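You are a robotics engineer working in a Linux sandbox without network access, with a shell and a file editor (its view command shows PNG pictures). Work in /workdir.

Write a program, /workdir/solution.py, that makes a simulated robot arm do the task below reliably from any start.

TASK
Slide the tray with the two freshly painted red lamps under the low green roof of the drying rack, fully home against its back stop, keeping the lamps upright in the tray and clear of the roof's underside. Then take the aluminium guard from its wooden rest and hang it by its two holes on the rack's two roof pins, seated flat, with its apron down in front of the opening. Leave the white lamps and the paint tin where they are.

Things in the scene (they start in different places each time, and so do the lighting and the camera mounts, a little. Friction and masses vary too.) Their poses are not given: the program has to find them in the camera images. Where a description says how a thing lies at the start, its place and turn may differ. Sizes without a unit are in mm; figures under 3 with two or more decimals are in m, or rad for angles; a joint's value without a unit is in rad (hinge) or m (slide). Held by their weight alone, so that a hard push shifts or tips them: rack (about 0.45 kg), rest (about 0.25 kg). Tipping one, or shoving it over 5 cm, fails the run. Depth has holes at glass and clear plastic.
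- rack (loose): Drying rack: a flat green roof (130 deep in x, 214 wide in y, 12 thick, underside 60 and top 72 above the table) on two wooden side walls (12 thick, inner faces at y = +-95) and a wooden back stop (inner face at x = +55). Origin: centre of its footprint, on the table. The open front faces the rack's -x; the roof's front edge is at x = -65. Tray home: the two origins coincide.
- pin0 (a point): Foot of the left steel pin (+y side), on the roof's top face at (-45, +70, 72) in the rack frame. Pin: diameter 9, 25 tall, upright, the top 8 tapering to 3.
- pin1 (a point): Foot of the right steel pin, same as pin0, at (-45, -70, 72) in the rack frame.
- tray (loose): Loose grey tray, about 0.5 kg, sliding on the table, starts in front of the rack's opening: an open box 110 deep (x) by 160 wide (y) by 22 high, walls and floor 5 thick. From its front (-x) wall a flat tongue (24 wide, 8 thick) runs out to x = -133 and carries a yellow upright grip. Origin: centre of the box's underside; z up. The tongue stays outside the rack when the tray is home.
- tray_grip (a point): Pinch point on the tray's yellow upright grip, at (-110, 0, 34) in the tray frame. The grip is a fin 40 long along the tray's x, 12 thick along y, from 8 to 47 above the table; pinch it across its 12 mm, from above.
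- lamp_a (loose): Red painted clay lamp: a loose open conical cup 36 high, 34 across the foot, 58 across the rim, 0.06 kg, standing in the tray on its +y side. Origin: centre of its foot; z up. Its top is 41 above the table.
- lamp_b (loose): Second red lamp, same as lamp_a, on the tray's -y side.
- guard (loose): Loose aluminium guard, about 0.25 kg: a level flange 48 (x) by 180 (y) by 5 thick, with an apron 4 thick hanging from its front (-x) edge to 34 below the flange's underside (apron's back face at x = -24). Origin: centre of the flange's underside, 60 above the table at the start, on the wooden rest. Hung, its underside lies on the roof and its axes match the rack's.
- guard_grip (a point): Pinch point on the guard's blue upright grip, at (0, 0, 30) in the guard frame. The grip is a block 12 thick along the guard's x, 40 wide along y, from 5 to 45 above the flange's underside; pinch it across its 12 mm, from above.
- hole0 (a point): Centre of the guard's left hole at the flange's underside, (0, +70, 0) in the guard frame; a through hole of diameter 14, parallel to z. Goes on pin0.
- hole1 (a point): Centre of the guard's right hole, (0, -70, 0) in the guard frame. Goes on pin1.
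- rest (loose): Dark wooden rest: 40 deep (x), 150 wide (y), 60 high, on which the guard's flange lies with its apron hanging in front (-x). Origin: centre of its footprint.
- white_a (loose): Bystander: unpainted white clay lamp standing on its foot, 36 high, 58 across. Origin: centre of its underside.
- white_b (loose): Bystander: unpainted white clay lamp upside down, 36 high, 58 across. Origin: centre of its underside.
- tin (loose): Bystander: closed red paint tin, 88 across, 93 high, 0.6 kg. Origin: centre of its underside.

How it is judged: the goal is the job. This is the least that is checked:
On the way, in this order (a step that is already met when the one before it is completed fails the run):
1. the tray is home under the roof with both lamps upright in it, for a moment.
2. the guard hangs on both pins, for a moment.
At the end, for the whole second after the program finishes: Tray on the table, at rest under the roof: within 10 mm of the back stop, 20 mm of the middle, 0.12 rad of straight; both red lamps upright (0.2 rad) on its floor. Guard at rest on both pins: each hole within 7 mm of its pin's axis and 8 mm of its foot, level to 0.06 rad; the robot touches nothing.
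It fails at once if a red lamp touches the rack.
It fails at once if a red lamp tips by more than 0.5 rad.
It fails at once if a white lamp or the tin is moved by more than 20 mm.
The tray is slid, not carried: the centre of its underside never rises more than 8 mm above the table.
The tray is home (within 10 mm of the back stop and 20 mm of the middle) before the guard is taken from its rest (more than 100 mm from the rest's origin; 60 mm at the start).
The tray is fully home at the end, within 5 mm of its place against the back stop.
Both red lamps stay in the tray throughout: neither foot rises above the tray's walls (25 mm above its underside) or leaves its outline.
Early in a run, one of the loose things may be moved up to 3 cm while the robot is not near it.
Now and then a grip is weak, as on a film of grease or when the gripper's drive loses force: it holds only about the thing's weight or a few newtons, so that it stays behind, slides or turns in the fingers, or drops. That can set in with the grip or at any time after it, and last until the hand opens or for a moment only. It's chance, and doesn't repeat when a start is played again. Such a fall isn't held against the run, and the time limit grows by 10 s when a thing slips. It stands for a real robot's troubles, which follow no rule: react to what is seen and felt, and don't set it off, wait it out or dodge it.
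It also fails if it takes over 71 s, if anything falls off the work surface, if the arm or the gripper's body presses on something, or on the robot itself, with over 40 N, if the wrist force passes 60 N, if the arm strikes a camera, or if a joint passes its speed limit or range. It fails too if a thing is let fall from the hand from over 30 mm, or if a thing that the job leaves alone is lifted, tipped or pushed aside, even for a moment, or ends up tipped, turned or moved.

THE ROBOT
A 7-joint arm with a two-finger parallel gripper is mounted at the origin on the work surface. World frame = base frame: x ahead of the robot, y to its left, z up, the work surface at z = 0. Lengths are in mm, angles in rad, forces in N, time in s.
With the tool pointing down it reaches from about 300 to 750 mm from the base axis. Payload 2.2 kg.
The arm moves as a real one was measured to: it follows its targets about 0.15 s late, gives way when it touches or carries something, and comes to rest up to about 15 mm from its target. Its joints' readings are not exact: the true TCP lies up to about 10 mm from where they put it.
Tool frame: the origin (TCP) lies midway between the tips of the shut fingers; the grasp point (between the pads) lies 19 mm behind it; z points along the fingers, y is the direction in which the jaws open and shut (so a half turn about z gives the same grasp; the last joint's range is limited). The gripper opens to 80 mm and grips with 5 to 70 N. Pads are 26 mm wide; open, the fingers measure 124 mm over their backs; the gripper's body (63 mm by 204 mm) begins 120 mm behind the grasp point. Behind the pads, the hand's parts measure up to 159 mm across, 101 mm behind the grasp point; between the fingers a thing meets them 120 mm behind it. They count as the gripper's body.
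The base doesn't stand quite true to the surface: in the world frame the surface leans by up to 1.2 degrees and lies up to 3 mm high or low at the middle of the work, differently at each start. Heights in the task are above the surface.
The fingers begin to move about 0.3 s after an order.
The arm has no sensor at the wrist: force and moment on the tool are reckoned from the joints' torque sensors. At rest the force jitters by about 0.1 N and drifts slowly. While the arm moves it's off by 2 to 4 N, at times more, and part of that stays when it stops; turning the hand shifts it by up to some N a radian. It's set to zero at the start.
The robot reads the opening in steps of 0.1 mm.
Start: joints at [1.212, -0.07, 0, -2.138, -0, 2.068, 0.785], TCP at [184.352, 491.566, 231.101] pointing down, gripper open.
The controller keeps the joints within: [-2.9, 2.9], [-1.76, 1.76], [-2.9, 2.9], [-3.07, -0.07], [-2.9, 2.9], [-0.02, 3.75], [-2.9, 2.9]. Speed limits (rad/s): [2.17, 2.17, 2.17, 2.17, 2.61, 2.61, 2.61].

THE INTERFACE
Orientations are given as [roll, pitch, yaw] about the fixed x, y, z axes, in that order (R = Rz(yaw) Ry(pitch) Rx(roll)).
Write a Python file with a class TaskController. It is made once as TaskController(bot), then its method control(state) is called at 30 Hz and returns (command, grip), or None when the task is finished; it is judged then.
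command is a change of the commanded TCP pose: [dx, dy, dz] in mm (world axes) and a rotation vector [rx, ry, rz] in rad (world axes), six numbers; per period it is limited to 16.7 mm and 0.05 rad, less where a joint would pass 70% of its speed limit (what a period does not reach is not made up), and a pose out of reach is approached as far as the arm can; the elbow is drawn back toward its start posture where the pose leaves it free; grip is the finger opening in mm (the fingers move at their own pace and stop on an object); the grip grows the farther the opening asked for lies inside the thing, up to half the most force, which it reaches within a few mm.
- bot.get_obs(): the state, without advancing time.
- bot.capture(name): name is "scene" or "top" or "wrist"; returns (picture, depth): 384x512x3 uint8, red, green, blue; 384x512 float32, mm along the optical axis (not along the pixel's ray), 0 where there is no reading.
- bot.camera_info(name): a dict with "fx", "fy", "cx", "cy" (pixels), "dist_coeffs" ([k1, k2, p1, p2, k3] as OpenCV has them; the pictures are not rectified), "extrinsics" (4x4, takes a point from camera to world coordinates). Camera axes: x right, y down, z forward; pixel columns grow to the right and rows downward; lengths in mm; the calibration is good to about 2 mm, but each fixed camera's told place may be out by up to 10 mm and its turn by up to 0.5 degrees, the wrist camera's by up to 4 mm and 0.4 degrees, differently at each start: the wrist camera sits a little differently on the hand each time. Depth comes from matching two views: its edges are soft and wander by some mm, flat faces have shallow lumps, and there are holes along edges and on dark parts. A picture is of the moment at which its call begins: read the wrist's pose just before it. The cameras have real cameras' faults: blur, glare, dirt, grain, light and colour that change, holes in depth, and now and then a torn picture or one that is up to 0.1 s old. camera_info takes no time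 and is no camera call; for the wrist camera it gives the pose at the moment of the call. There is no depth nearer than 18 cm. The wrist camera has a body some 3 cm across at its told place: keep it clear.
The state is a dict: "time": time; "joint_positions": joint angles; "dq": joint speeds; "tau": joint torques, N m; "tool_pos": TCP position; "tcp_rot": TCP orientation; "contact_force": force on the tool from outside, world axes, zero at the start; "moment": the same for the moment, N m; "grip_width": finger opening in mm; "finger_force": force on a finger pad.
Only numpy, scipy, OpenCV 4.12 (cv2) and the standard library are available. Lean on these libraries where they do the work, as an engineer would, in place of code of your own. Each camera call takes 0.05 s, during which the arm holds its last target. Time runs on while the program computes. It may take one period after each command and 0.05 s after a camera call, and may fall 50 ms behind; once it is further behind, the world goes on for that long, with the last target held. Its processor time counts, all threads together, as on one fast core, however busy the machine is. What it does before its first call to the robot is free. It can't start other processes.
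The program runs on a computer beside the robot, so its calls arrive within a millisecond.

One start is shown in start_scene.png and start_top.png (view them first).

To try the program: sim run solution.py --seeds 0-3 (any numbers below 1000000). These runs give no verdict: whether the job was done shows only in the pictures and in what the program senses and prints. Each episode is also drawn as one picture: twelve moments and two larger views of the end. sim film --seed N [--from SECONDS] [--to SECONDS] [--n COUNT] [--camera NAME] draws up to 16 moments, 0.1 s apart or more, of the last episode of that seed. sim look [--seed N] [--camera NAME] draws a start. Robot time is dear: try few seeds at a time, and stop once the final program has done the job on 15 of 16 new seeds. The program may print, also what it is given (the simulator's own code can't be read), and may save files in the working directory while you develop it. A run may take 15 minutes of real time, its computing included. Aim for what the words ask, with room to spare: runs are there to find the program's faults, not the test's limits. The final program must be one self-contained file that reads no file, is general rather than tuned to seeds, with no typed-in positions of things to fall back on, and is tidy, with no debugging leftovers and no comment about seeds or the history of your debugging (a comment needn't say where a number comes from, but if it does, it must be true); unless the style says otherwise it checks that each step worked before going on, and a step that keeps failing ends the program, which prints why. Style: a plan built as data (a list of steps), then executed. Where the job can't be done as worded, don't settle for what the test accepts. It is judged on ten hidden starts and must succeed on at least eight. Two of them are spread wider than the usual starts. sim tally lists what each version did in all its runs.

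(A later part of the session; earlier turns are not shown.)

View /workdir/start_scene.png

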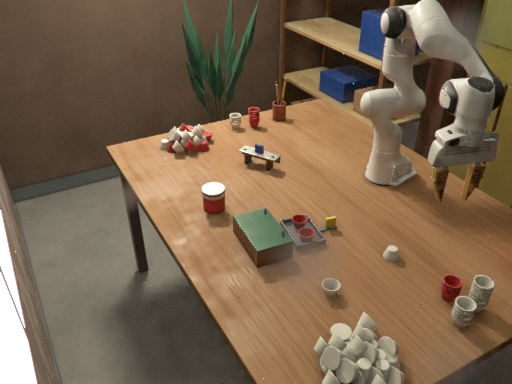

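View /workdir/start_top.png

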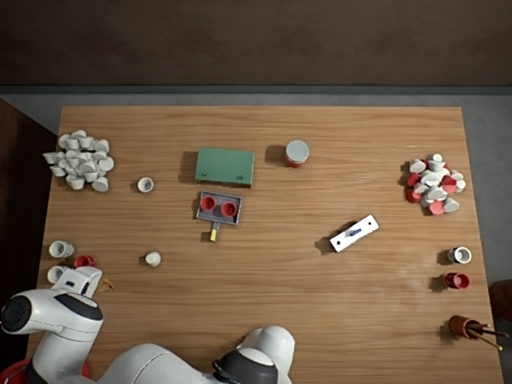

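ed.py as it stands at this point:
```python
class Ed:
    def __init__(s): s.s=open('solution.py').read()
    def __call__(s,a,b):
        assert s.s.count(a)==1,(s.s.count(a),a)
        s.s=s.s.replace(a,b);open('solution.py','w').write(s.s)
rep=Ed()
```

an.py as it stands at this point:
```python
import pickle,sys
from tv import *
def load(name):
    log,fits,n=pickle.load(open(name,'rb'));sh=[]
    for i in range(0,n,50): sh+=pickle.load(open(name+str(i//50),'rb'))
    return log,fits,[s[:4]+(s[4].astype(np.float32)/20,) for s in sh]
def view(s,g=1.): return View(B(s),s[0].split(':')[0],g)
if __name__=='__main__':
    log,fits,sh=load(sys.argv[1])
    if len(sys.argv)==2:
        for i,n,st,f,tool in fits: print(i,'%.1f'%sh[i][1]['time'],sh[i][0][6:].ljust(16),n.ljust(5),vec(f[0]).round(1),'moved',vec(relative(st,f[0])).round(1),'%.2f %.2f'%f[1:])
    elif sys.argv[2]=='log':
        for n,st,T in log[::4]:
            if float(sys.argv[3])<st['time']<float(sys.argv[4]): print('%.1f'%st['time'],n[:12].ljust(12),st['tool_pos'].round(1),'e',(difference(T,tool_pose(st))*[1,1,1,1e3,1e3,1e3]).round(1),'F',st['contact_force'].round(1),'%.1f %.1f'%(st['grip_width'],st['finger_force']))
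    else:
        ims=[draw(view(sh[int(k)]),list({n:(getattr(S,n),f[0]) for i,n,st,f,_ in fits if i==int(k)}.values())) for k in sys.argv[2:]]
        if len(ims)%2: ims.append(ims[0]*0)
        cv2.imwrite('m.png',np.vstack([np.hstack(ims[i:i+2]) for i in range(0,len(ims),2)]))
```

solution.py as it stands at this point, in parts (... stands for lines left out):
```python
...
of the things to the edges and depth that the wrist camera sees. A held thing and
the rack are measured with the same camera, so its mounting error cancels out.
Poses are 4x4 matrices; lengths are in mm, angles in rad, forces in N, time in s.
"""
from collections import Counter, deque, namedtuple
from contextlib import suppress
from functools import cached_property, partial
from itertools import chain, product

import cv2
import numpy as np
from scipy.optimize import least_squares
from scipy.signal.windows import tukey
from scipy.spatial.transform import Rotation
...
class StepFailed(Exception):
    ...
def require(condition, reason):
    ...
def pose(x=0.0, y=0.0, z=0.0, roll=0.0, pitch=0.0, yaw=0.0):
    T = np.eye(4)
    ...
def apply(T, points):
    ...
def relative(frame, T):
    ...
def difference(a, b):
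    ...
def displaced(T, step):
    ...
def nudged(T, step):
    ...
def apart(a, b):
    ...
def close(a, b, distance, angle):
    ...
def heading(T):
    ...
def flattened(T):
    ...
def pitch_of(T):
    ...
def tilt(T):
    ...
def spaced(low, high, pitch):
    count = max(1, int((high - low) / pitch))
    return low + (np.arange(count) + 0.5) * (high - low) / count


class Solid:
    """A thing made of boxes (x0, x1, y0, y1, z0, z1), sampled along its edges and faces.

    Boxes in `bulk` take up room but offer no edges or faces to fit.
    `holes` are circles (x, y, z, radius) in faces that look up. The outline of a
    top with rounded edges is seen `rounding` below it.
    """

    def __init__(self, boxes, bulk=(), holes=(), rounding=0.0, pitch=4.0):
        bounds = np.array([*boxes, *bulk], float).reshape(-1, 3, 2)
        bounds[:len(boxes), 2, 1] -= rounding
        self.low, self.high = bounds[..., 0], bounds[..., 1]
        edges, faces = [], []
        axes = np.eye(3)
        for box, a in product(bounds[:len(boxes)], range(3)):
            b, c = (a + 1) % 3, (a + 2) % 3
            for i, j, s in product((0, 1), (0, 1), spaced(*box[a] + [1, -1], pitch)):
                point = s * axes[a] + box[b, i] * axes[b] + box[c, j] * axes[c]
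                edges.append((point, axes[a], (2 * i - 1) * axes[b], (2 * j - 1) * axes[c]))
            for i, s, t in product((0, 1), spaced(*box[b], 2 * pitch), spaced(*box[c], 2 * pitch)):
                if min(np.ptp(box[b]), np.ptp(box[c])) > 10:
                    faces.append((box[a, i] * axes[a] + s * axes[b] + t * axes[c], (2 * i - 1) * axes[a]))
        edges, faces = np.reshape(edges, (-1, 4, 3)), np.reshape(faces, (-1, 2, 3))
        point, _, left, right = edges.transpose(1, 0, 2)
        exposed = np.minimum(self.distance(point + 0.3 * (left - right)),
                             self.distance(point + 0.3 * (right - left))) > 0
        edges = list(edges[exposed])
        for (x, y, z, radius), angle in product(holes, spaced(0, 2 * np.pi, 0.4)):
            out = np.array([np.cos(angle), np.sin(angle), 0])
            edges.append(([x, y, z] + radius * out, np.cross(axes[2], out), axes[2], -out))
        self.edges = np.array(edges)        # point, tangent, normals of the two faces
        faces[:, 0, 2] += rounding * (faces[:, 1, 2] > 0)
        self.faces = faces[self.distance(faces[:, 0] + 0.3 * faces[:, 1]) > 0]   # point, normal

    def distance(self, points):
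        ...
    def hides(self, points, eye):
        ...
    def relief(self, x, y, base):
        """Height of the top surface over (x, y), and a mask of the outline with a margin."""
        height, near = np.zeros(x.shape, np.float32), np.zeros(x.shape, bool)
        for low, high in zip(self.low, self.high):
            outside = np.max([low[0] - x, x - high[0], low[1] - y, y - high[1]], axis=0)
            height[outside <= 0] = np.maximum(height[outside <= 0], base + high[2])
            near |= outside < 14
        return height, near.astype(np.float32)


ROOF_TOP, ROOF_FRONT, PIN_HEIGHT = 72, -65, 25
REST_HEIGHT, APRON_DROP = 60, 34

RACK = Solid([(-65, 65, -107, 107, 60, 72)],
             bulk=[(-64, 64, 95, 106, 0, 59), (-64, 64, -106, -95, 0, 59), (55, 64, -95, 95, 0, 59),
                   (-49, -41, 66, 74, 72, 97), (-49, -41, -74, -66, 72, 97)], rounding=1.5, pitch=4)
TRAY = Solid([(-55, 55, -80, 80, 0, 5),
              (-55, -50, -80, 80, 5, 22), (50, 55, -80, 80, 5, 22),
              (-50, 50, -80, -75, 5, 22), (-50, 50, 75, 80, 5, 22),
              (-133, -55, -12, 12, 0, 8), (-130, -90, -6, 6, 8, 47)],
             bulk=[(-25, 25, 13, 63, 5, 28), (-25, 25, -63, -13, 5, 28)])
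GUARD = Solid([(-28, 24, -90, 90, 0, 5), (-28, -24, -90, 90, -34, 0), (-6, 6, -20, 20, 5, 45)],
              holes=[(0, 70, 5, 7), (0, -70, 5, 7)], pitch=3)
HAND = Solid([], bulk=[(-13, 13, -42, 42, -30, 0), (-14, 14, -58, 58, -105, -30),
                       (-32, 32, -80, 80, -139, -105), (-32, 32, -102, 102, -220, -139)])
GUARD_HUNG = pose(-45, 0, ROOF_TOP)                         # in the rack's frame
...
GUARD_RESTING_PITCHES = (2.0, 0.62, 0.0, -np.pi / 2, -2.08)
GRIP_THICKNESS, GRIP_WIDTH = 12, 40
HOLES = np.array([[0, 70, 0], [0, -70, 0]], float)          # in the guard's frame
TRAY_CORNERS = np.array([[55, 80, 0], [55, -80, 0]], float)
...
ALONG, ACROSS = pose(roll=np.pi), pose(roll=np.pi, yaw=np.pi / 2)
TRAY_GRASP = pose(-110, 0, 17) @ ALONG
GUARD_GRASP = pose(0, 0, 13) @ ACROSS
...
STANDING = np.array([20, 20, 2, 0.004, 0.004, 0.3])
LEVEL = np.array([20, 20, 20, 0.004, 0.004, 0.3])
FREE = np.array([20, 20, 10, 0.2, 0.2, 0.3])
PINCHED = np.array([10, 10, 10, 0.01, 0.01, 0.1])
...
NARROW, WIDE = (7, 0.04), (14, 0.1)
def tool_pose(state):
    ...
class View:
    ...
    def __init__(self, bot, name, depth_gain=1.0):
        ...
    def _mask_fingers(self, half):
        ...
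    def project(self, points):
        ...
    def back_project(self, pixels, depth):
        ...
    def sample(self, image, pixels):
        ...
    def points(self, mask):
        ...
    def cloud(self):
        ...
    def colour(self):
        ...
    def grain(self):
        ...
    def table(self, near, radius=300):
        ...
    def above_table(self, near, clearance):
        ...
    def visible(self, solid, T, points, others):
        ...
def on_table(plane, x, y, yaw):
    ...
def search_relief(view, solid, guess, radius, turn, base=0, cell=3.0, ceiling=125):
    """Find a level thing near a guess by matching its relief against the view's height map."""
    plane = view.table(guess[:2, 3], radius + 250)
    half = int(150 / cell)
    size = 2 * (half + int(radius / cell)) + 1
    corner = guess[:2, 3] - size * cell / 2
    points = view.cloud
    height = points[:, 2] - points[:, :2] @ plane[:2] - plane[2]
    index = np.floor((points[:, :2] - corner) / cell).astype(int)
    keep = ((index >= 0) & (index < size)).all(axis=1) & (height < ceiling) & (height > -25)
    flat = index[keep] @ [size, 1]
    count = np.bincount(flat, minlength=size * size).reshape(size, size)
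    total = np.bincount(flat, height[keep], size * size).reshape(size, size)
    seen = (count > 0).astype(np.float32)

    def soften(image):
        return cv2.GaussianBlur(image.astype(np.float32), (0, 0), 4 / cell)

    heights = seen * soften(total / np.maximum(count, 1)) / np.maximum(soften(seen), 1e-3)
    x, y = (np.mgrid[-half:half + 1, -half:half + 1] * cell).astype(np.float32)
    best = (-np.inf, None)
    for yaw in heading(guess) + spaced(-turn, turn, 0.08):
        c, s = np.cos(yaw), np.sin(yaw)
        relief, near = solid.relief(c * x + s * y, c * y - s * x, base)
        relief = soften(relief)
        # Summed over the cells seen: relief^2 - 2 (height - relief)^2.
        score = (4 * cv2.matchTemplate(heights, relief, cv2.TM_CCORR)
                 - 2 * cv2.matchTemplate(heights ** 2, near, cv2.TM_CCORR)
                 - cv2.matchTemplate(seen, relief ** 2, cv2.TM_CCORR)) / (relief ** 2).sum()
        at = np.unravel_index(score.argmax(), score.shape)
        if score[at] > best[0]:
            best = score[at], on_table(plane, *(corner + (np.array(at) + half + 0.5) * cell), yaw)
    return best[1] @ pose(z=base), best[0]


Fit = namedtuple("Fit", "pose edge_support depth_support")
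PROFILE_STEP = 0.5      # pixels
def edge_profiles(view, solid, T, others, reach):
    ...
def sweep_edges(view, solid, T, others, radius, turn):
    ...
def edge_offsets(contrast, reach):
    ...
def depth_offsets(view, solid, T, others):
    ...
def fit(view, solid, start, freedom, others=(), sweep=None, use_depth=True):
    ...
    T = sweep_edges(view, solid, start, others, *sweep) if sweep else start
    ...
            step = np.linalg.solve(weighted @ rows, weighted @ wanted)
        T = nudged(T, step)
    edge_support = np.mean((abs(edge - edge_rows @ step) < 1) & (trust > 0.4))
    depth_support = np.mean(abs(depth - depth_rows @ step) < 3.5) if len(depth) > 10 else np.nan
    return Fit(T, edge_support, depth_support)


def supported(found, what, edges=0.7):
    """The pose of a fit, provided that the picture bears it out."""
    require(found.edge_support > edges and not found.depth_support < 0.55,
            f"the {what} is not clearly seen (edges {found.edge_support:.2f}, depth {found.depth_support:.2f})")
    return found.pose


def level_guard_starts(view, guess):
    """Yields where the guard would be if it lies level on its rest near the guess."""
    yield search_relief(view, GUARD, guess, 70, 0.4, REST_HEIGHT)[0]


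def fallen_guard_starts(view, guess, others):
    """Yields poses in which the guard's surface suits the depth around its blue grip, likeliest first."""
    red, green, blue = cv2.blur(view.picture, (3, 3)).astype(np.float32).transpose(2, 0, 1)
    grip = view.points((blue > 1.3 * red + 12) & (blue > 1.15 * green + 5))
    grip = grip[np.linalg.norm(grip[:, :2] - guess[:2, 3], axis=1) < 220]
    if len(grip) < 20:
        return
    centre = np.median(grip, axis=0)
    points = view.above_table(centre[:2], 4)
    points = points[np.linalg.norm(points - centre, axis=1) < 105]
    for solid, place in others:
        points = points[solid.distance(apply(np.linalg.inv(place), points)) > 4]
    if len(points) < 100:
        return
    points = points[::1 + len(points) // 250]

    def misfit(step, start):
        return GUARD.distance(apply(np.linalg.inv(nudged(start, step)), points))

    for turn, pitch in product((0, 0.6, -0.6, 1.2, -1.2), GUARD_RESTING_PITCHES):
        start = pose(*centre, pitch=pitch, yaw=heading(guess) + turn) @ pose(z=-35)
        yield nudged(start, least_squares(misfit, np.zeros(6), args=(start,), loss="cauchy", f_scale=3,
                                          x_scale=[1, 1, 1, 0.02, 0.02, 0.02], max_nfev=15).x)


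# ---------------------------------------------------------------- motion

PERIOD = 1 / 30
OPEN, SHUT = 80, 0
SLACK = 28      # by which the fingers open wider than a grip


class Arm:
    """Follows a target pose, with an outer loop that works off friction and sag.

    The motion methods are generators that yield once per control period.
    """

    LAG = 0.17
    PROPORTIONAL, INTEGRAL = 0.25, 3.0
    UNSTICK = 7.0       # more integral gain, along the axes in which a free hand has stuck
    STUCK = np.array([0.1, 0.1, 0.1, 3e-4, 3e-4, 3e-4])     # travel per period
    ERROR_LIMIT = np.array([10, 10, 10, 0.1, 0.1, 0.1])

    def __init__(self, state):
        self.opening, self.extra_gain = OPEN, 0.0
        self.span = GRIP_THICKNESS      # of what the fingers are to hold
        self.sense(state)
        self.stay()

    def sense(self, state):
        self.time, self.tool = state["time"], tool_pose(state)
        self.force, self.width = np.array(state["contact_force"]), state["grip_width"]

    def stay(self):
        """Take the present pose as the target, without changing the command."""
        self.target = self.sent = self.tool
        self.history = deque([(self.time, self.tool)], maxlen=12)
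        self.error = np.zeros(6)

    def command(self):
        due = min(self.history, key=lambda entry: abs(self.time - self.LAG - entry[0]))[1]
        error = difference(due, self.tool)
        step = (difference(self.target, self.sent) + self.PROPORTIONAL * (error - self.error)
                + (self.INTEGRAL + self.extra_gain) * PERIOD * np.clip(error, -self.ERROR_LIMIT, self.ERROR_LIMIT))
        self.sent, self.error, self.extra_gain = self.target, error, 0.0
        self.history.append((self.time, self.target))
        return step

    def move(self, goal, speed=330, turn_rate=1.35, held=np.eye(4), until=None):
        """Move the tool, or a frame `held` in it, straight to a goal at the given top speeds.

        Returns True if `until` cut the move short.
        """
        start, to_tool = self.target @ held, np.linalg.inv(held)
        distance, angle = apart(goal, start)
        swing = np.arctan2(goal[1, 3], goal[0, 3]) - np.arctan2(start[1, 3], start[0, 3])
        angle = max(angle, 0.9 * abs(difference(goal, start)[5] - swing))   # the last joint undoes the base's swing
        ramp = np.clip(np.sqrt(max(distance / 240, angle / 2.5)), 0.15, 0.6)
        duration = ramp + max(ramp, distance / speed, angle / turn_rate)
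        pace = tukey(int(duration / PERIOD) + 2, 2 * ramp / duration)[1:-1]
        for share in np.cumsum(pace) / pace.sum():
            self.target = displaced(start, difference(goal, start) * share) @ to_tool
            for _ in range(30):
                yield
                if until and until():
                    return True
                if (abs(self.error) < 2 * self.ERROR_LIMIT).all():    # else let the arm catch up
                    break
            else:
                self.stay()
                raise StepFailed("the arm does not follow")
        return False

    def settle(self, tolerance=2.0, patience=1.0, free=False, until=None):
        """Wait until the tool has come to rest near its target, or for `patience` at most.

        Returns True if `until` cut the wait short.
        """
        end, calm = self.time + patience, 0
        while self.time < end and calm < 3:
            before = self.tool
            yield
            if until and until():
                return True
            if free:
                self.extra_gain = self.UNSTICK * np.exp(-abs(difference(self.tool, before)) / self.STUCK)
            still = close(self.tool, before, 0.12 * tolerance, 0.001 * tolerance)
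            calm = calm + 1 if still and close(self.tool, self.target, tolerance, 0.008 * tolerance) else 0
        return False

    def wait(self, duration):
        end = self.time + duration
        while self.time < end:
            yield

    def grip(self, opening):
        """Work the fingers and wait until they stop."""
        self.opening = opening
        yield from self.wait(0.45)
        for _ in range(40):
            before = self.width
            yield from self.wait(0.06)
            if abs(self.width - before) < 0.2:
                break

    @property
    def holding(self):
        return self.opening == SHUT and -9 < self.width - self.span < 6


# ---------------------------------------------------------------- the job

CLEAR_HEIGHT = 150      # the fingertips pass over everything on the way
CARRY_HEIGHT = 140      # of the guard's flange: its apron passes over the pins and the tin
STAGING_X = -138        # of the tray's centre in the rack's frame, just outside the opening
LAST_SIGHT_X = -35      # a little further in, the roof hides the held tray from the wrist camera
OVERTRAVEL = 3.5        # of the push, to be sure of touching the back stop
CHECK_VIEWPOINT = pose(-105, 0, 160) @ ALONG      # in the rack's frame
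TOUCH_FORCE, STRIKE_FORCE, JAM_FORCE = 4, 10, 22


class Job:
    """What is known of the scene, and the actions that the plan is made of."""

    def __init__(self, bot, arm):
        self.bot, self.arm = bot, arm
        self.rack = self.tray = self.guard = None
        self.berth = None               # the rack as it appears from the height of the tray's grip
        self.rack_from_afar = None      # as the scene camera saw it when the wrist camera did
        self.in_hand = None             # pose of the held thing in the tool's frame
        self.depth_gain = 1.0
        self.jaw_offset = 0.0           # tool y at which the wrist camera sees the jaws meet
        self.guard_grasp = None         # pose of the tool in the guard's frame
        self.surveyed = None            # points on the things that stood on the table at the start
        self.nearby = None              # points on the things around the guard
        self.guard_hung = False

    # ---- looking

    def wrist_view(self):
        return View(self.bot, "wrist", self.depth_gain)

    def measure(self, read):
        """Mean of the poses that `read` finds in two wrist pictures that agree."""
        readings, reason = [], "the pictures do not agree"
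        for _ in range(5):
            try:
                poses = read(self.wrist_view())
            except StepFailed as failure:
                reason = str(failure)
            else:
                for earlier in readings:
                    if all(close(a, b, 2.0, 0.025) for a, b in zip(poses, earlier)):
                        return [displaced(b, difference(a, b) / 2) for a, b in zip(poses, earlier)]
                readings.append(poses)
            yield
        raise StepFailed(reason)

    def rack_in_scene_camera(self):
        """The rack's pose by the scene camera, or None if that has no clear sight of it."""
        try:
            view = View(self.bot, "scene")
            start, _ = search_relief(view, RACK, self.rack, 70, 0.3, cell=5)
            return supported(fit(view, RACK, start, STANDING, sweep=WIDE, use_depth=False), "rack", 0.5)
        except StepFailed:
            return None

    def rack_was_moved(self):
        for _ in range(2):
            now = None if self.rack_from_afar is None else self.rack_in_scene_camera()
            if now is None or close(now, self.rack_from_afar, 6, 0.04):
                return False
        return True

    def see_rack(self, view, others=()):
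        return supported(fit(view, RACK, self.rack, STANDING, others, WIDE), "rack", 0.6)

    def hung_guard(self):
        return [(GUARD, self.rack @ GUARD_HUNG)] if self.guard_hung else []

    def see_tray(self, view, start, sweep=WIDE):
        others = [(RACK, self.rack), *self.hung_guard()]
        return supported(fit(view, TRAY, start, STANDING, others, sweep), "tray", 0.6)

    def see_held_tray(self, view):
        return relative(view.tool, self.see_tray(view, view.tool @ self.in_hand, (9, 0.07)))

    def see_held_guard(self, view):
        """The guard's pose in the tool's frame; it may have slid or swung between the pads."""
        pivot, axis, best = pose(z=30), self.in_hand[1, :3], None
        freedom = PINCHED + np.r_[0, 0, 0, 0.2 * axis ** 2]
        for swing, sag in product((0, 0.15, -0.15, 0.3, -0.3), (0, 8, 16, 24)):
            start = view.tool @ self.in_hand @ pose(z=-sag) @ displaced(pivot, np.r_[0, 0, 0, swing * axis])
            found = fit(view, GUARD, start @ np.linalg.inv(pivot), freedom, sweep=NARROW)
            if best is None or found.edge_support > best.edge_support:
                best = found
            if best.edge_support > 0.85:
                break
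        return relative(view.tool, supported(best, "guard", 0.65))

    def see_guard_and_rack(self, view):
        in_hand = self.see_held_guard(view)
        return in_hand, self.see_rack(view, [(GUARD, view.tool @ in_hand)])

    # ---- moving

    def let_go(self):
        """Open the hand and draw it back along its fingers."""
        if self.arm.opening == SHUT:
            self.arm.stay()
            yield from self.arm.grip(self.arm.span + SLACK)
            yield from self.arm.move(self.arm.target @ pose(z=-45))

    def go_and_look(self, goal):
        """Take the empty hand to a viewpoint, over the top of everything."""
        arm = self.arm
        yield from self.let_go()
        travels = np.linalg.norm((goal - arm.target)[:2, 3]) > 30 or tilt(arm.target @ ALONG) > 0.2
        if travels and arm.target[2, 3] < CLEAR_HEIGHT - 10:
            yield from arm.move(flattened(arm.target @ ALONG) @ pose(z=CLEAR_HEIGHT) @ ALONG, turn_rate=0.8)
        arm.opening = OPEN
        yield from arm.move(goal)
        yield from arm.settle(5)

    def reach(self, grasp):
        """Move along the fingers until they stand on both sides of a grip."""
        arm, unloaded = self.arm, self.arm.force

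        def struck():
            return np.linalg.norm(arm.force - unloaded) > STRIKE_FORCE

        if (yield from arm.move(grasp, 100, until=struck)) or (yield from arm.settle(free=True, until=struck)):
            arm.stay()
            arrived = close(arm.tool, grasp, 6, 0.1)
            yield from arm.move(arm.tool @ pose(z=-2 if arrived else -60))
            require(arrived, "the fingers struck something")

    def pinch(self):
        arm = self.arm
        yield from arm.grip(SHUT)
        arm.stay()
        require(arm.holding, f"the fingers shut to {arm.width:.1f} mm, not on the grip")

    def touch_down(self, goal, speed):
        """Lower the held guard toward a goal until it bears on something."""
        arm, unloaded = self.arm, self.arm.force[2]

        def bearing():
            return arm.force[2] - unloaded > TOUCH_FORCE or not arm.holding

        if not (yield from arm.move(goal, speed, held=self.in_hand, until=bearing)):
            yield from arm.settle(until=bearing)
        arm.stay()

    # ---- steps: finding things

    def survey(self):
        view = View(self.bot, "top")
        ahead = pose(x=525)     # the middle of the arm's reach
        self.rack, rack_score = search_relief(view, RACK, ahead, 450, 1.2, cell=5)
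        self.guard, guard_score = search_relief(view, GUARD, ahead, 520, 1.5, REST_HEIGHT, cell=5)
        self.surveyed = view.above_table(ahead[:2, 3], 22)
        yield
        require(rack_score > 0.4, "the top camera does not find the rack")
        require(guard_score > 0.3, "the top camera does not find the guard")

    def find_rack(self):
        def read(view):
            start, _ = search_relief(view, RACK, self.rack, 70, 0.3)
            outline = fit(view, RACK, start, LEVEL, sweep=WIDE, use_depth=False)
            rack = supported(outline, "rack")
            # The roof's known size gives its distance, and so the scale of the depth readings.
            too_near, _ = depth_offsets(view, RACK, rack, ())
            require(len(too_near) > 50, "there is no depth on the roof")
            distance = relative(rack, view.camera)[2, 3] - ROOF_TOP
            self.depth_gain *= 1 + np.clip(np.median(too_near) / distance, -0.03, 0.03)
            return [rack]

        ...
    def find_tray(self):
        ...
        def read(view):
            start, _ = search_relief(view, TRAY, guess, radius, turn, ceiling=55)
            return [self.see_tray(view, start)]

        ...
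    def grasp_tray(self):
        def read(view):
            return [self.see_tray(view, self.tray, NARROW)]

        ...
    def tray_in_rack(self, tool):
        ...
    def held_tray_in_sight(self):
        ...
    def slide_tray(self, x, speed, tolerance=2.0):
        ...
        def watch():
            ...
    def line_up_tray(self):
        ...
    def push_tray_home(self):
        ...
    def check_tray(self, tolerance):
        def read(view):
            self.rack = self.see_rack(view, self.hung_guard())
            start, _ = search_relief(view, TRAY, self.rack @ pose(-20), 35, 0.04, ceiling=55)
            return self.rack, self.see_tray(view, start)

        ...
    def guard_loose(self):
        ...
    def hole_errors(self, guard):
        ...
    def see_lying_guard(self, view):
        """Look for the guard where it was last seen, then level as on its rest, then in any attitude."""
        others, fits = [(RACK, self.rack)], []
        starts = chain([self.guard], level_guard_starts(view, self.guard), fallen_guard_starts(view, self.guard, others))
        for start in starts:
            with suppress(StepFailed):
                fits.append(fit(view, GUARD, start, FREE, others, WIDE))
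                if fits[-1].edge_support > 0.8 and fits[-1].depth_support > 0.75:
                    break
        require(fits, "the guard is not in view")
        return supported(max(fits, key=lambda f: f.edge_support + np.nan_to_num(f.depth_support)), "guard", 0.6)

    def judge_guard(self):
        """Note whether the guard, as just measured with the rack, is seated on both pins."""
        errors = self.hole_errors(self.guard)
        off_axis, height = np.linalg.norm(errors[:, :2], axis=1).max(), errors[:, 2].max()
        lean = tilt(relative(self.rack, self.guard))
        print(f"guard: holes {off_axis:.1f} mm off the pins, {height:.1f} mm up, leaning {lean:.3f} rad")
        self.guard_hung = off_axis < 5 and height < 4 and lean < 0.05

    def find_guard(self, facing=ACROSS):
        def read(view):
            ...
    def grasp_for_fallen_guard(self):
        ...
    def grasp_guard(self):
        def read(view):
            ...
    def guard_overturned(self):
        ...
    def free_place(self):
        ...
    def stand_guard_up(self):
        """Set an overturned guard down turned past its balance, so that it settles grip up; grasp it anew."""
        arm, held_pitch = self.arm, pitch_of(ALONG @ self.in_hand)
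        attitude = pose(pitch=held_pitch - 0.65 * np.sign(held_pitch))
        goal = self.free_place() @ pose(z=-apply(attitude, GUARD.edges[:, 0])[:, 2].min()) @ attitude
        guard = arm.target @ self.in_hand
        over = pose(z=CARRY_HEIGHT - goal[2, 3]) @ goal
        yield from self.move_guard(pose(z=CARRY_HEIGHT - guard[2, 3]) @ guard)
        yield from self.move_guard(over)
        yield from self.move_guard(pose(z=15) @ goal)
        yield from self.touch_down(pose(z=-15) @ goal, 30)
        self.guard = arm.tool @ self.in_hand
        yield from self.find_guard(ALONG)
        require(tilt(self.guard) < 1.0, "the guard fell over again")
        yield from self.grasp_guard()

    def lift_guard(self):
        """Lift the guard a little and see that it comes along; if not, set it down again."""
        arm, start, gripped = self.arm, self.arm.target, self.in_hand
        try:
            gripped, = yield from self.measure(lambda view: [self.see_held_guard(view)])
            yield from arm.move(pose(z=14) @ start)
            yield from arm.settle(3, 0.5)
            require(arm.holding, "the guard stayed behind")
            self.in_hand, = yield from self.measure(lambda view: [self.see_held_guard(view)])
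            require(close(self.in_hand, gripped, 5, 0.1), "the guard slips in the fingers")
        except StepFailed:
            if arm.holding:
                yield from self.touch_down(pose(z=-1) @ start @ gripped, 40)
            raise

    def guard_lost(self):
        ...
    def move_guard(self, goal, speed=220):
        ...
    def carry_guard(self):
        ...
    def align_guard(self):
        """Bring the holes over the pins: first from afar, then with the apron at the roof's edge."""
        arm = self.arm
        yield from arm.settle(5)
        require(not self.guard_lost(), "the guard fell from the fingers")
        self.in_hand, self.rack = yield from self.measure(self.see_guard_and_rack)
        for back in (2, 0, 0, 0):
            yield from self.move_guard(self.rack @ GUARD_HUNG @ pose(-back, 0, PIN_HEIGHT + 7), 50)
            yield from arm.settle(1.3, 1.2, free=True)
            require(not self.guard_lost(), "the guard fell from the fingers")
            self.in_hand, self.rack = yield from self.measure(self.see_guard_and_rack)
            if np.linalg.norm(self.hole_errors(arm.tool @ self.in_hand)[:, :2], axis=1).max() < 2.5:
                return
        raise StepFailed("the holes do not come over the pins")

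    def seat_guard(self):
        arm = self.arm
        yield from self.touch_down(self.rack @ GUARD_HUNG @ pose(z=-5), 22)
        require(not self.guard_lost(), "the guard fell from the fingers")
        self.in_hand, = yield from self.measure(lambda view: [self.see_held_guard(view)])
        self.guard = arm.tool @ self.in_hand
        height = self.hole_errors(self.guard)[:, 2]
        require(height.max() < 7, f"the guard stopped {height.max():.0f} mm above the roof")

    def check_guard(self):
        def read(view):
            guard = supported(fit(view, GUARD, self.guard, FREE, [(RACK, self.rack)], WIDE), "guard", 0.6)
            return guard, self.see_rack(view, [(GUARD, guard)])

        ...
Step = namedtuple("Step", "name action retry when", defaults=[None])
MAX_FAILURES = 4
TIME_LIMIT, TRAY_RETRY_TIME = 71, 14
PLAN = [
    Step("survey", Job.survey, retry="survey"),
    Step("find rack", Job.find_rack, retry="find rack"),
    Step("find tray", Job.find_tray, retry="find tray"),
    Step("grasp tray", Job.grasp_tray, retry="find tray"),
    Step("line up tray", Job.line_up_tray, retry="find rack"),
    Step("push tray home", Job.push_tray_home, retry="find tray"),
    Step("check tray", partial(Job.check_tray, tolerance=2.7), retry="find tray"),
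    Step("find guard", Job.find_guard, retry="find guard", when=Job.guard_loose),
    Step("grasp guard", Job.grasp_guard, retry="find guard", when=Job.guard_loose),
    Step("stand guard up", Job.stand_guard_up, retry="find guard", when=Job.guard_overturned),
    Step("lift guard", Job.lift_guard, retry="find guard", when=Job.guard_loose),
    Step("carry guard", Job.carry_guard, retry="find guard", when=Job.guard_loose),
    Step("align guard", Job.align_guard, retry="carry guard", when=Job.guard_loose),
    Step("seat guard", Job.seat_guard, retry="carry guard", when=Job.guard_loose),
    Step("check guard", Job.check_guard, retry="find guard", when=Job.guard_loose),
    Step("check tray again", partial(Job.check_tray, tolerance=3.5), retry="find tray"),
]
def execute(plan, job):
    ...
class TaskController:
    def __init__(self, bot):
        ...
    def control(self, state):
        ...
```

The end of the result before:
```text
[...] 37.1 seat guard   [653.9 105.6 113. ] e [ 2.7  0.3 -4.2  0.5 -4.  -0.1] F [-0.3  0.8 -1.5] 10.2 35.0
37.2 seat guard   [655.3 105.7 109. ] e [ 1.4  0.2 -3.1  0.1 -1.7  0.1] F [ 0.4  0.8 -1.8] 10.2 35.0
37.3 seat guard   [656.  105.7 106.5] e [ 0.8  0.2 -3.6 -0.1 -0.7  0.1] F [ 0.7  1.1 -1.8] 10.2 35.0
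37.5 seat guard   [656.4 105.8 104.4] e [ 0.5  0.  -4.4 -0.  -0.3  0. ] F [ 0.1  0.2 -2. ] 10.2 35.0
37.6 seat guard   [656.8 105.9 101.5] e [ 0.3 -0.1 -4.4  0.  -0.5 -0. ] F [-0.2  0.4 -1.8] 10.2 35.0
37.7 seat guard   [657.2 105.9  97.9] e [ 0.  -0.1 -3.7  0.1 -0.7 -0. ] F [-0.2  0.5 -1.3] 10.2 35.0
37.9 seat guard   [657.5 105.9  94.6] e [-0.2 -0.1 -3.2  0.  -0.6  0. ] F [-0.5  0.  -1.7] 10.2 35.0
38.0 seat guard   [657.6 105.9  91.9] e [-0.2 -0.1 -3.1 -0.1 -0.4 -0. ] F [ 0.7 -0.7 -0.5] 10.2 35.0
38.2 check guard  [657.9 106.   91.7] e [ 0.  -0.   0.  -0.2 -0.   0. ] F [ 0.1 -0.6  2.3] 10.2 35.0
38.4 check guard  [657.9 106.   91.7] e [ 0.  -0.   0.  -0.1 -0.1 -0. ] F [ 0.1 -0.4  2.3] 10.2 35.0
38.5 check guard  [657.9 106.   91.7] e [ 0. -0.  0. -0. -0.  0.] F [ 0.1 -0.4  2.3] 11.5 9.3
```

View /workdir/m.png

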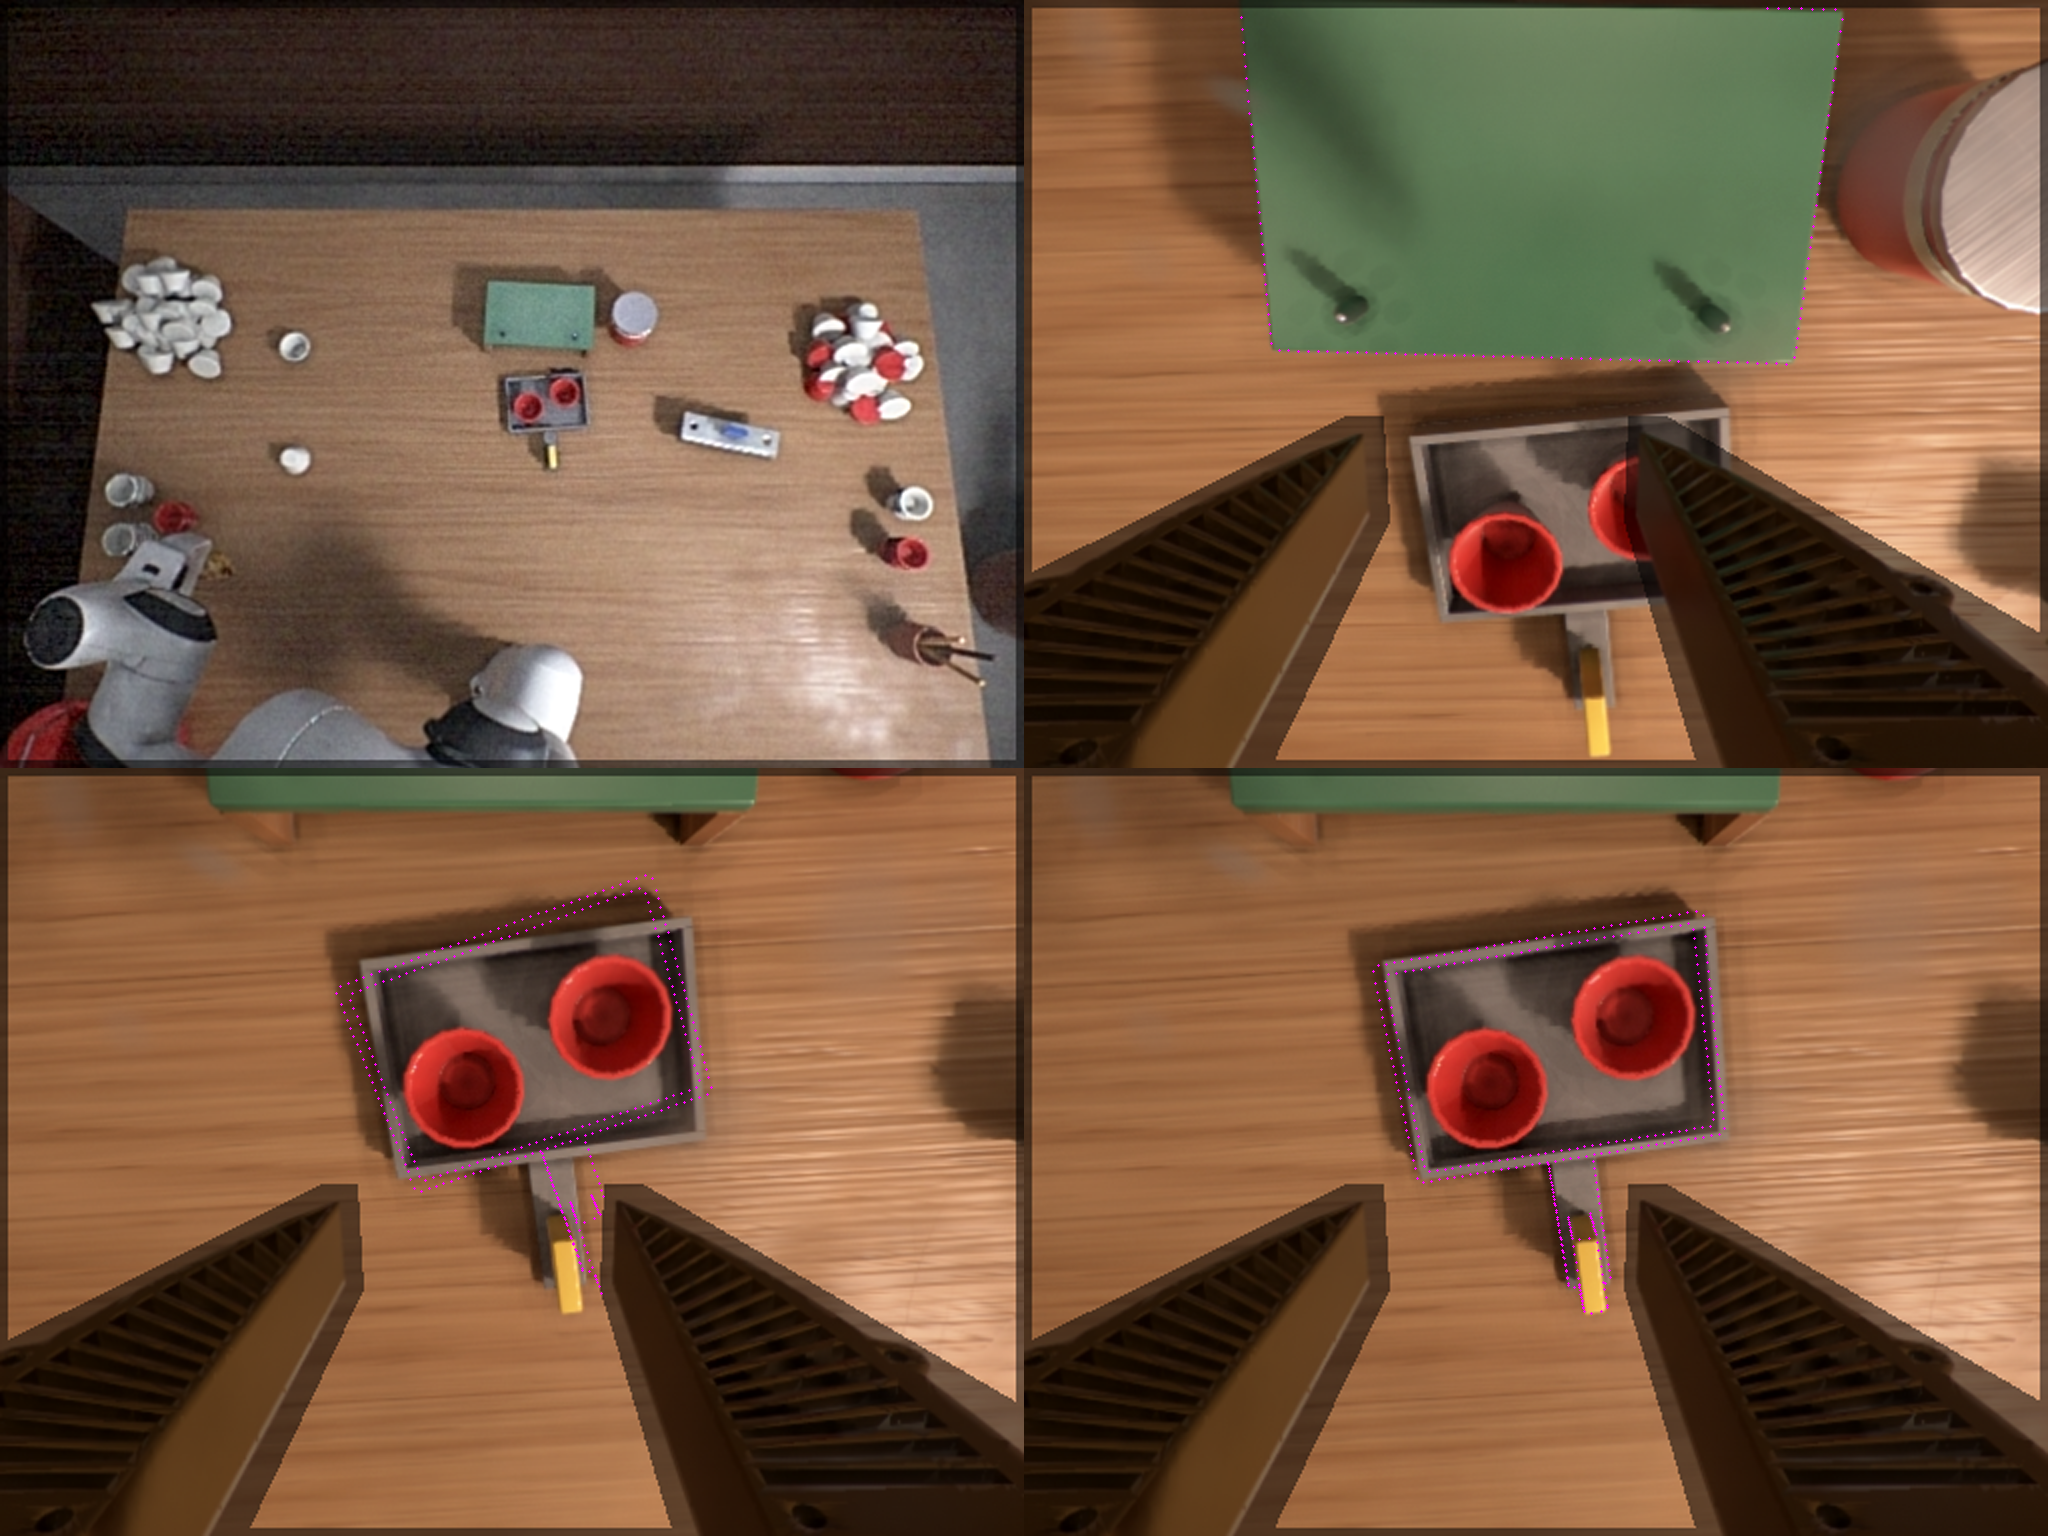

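```bash
cd /workdir; python3 - <<'E'
from ed import rep
rep("""    top with rounded edges is seen `rounding` below it.
""","""    top with rounded edges is seen `rounding` below it. `cargo` gives the half
    sizes of a middle part whose height is not known.
""")
rep("rounding=0.0, pitch=4.0):\n","rounding=0.0, cargo=(0, 0), pitch=4.0):\n        self.cargo = cargo\n")
rep("""             bulk=[(-25, 25, 13, 63, 5, 28), (-25, 25, -63, -13, 5, 28)])""","""             cargo=(47, 72))""")
rep('''and a mask of the outline with a margin."""''','''and where to compare it: in and near the outline."""''')
rep("        return height, near.astype(np.float32)","        near &= (abs(x) >= self.cargo[0]) | (abs(y) >= self.cargo[1])\n        return height, near.astype(np.float32)")
rep("relief = soften(relief)","relief = soften(relief) * near")
rep('''    """Find a level thing near a guess by matching its relief against the view's height map."""''','''    """Match a level thing's relief against the view's height map near a guess.

    Yields the best pose for each heading with its score, best first.
    """''')
rep("    best = (-np.inf, None)\n","    matches = []\n")
rep("""        if score[at] > best[0]:
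            best = score[at], on_table(plane, *(corner + (np.array(at) + half + 0.5) * cell), yaw)
    return best[1] @ pose(z=base), best[0]
""","""        place = on_table(plane, *(corner + (np.array(at) + half + 0.5) * cell), yaw)
        matches.append((place @ pose(z=base), score[at]))
    yield from sorted(matches, key=lambda match: -match[1])


def relief_starts(*args, **kwargs):
    \"\"\"Yields the few best poses of a relief search.\"\"\"
    for place, _ in islice(search_relief(*args, **kwargs), 5):
        yield place
""")
rep("import chain, product","import chain, islice, product")
a=rep.s.index("def level_guard_starts");b=rep.s.index("def fallen_guard_starts")
rep(rep.s[a:b],'''def best_fit(view, solid, starts, freedom, others=(), sweep=WIDE, use_depth=True):
    """The first fit from the given starts that is clearly right, or else the best of them."""
    fits = []
    for start in starts:
        with suppress(StepFailed):
            fits.append(fit(view, solid, start, freedom, others, sweep, use_depth))
            if fits[-1].edge_support > 0.82 and not fits[-1].depth_support < 0.7:
                return fits[-1]
    require(fits, "too little of the thing is in view")
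    return max(fits, key=lambda found: found.edge_support + 0.5 * np.nan_to_num(found.depth_support))


''')
rep("def supported(found, what, edges=0.7):","def supported(found, what, edges=0.6):")
rep("""            start, _ = search_relief(view, RACK, self.rack, 70, 0.3, cell=5)
            return supported(fit(view, RACK, start, STANDING, sweep=WIDE, use_depth=False), "rack", 0.5)""",
"""            starts = islice(relief_starts(view, RACK, self.rack, 70, 0.3, cell=5), 2)
            return supported(best_fit(view, RACK, starts, STANDING, use_depth=False), "rack", 0.5)""")
rep("""    def see_tray(self, view, start, sweep=WIDE):""","""    def see_tray(self, view, starts, sweep=WIDE):""")
rep("""supported(fit(view, TRAY, start, STANDING, others, sweep), "tray", 0.6)""","""supported(best_fit(view, TRAY, starts, STANDING, others, sweep), "tray", 0.55)""")
rep("self.see_tray(view, view.tool @ self.in_hand,","self.see_tray(view, [view.tool @ self.in_hand],")
rep("self.see_tray(view, self.tray, NARROW)","self.see_tray(view, [self.tray], NARROW)")
rep("""            start, _ = search_relief(view, TRAY, guess, radius, turn, ceiling=55)
            return [self.see_tray(view, start)]""","""            return [self.see_tray(view, relief_starts(view, TRAY, guess, radius, turn, ceiling=55))]""")
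rep("""            start, _ = search_relief(view, TRAY, self.rack @ pose(-20), 35, 0.04, ceiling=55)
            return self.rack, self.see_tray(view, start)""","""            near_home = relief_starts(view, TRAY, self.rack @ pose(-20), 35, 0.04, ceiling=55)
            return self.rack, self.see_tray(view, chain(near_home, [self.rack]))""")
rep("= search_relief(view, RACK, ahead, 450, 1.2, cell=5)","= next(search_relief(view, RACK, ahead, 450, 1.2, cell=5))")
rep("= search_relief(view, GUARD, ahead, 520, 1.5, REST_HEIGHT, cell=5)","= next(search_relief(view, GUARD, ahead, 520, 1.5, REST_HEIGHT, cell=5))")
rep("""            start, _ = search_relief(view, RACK, self.rack, 70, 0.3)
            outline = fit(view, RACK, start, LEVEL, sweep=WIDE, use_depth=False)
            rack = supported(outline, "rack")
""","""            starts = relief_starts(view, RACK, self.rack, 70, 0.3)
            rack = supported(best_fit(view, RACK, starts, LEVEL, use_depth=False), "rack", 0.7)
""")
a=rep.s.index("        others, fits = [(RACK");b=rep.s.index("    def judge_guard")
rep(rep.s[a:b],'''        others = [(RACK, self.rack)]
        starts = chain([self.guard], relief_starts(view, GUARD, self.guard, 70, 0.4, REST_HEIGHT),
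                       fallen_guard_starts(view, self.guard, others))
        return supported(best_fit(view, GUARD, starts, FREE, others), "guard")

''')
a=rep.s.index("        pivot, axis, best =");b=rep.s.index("    def see_guard_and_rack")
rep(rep.s[a:b],'''        pivot, axis = pose(z=30), self.in_hand[1, :3]
        starts = (view.tool @ self.in_hand @ pose(z=-sag) @ relative(
                  np.linalg.inv(displaced(pivot, np.r_[0, 0, 0, swing * axis])), np.linalg.inv(pivot))
                  for swing, sag in product((0, 0.15, -0.15, 0.3, -0.3), (0, 8, 16, 24)))
        freedom = PINCHED + np.r_[0, 0, 0, 0.2 * axis ** 2]
        return relative(view.tool, supported(best_fit(view, GUARD, starts, freedom, sweep=NARROW), "guard", 0.65))

''')
rep("""        starts = (view.tool @ self.in_hand @ pose(z=-sag) @ relative(
                  np.linalg.inv(displaced(pivot, np.r_[0, 0, 0, swing * axis])), np.linalg.inv(pivot))
""","""        starts = (nudged(view.tool @ self.in_hand @ pivot, np.r_[0, 0, -sag, swing * axis]) @ np.linalg.inv(pivot)
""")
rep.s=rep.s.replace('"guard", 0.6)','"guard")').replace('"rack", 0.6)','"rack")')
rep("for back in (2, 0, 0, 0)","for back in (1, 0, 0, 0)")
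rep("""        yield from self.touch_down(self.rack @ GUARD_HUNG @ pose(z=-5), 22)
""","""        # Slowly until the pins have entered, as the arm strays sideways when it starts to descend.
        if not (yield from self.touch_down(self.rack @ GUARD_HUNG @ pose(z=PIN_HEIGHT - 5), 9, 0)):
            yield from self.touch_down(self.rack @ GUARD_HUNG @ pose(z=-5), 25)
""")
a=rep.s.index("    def touch_down");b=rep.s.index("    # ---- steps: finding")
rep(rep.s[a:b],'''    def touch_down(self, *legs):
        """Lower the held guard through (goal, speed) legs until it bears on something."""
        arm, unloaded = self.arm, self.arm.force[2]

        def bearing():
            return arm.force[2] - unloaded > TOUCH_FORCE or not arm.holding

        for goal, speed in legs:
            if (yield from arm.move(goal, speed, held=self.in_hand, until=bearing)):
                break
        else:
            yield from arm.settle(until=bearing)
        arm.stay()

''')
rep("""        if not (yield from self.touch_down(self.rack @ GUARD_HUNG @ pose(z=PIN_HEIGHT - 5), 9, 0)):
            yield from self.touch_down(self.rack @ GUARD_HUNG @ pose(z=-5), 25)
""","""        hung = self.rack @ GUARD_HUNG
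        yield from self.touch_down((hung @ pose(z=PIN_HEIGHT - 5), 9), (hung @ pose(z=-5), 25))
""")
rep("""        yield from self.move_guard(pose(z=15) @ goal)
        yield from self.touch_down(pose(z=-15) @ goal, 30)""","""        yield from self.move_guard(pose(z=15) @ goal)
        yield from self.touch_down((pose(z=-15) @ goal, 30))""")
rep("self.touch_down(pose(z=-1) @ start @ gripped, 40)","self.touch_down((pose(z=-1) @ start @ gripped, 40))")
E
cat > tt2.py <<'E'
from an import *
import glob
for f in sorted(glob.glob('d/r_*.pkl')):
    log,fits,sh=load(f);rack=[x[3][0] for x in fits if x[1]=='RACK'][1]
    for k,s in enumerate(sh):
      if s[0] in('wrist:find tray','wrist:check tray','wrist:check tray again') and sh[k-1][0]!=s[0]:
        v=view(s);t=time.time()
        if 'check' in s[0]: rack=[x[3][0] for x in fits if x[1]=='RACK' and x[0]==k][0];a=(rack@pose(-20),35,.04)
        else: a=(rack@pose(-165),110,.8)
        m=list(search_relief(v,TRAY,*a,ceiling=55));F=best_fit(v,TRAY,[p for p,_ in m[:5]],STANDING,[(RACK,rack)]+([(GUARD,rack@GUARD_HUNG)] if 'again' in s[0] else []))
        print(f,s[0][6:],np.array([x[1] for x in m[:3]]),vec(relative(F.pose,m[0][0])).round(0)[[0,1,5]],'%.2f %.2f'%F[1:],round(time.time()-t,2))
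E
OMP_NUM_THREADS=1 python3 tt2.py
```

```text
d/r_633_225.pkl find tray [0.67 0.36 0.28] [-0.  2.  1.] 0.94 0.56 0.3
d/r_633_225.pkl check tray [0.31] [ 2.  0. -1.] 1.00 1.00 0.03
d/r_633_225.pkl check tray again [0.37] [-2.  2. -4.] 0.96 1.00 0.03
d/r_645_180.pkl find tray [ 0.69  0.42 -0.  ] [ -1.  -2. -20.] 0.98 0.58 0.19
d/r_645_180.pkl check tray [0.27] [ 1. -1. -2.] 1.00 0.88 0.03
d/r_645_180.pkl check tray again [0.24] [-5. -1. -6.] 1.00 0.82 0.03
d/r_697_120.pkl find tray [0.21 0.14 0.07] [ -1.  -0. -16.] 0.98 0.56 0.2
d/r_697_120.pkl check tray [0.24] [ 1.  0. -1.] 1.00 0.94 0.03
d/r_697_120.pkl check tray again [0.38] [-2. -0. -5.] 1.00 1.00 0.03
d/r_699_-44.pkl find tray [0.23 0.15 0.1 ] [ 1. -1. -9.] 0.99 0.51 0.19
d/r_702_-7.pkl find tray [ 0.62  0.5  -0.01] [-2.  1. 23.] 0.99 0.55 0.2
d/r_702_-7.pkl check tray [0.34] [4. 3. 4.] 1.00 0.84 0.03
d/r_702_-7.pkl check tray again [0.26] [-2.  2. -1.] 1.00 1.00 0.03
d/r_702_96.pkl find tray [0.68 0.35 0.25] [0. 0. 9.] 0.94 0.59 0.19
d/r_702_96.pkl check tray [0.36] [ 2.  0. -1.] 0.96 1.00 0.03
d/r_702_96.pkl check tray again [0.35] [-2.  0.  1.] 0.98 1.00 0.03
d/r_706_149.pkl find tray [ 0.57  0.47 -0.02] [ -0.  -2. -33.] 0.98 0.58 0.19
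d/r_706_149.pkl check tray [0.24] [ 4.  0. -4.] 1.00 1.00 0.03
d/r_706_149.pkl check tray again [0.34] [-2.  1.  2.] 0.96 1.00 0.03
d/r_708_182.pkl find tray [ 0.52  0.48 -0.15] [ -2.  -0. -34.] 0.96 0.57 0.19
d/r_708_182.pkl check tray [0.12] [5. 1. 2.] 1.00 1.00 0.03
d/r_708_182.pkl check tray again [0.39] [-1.  0.  1.] 1.00 0.79 0.03
```

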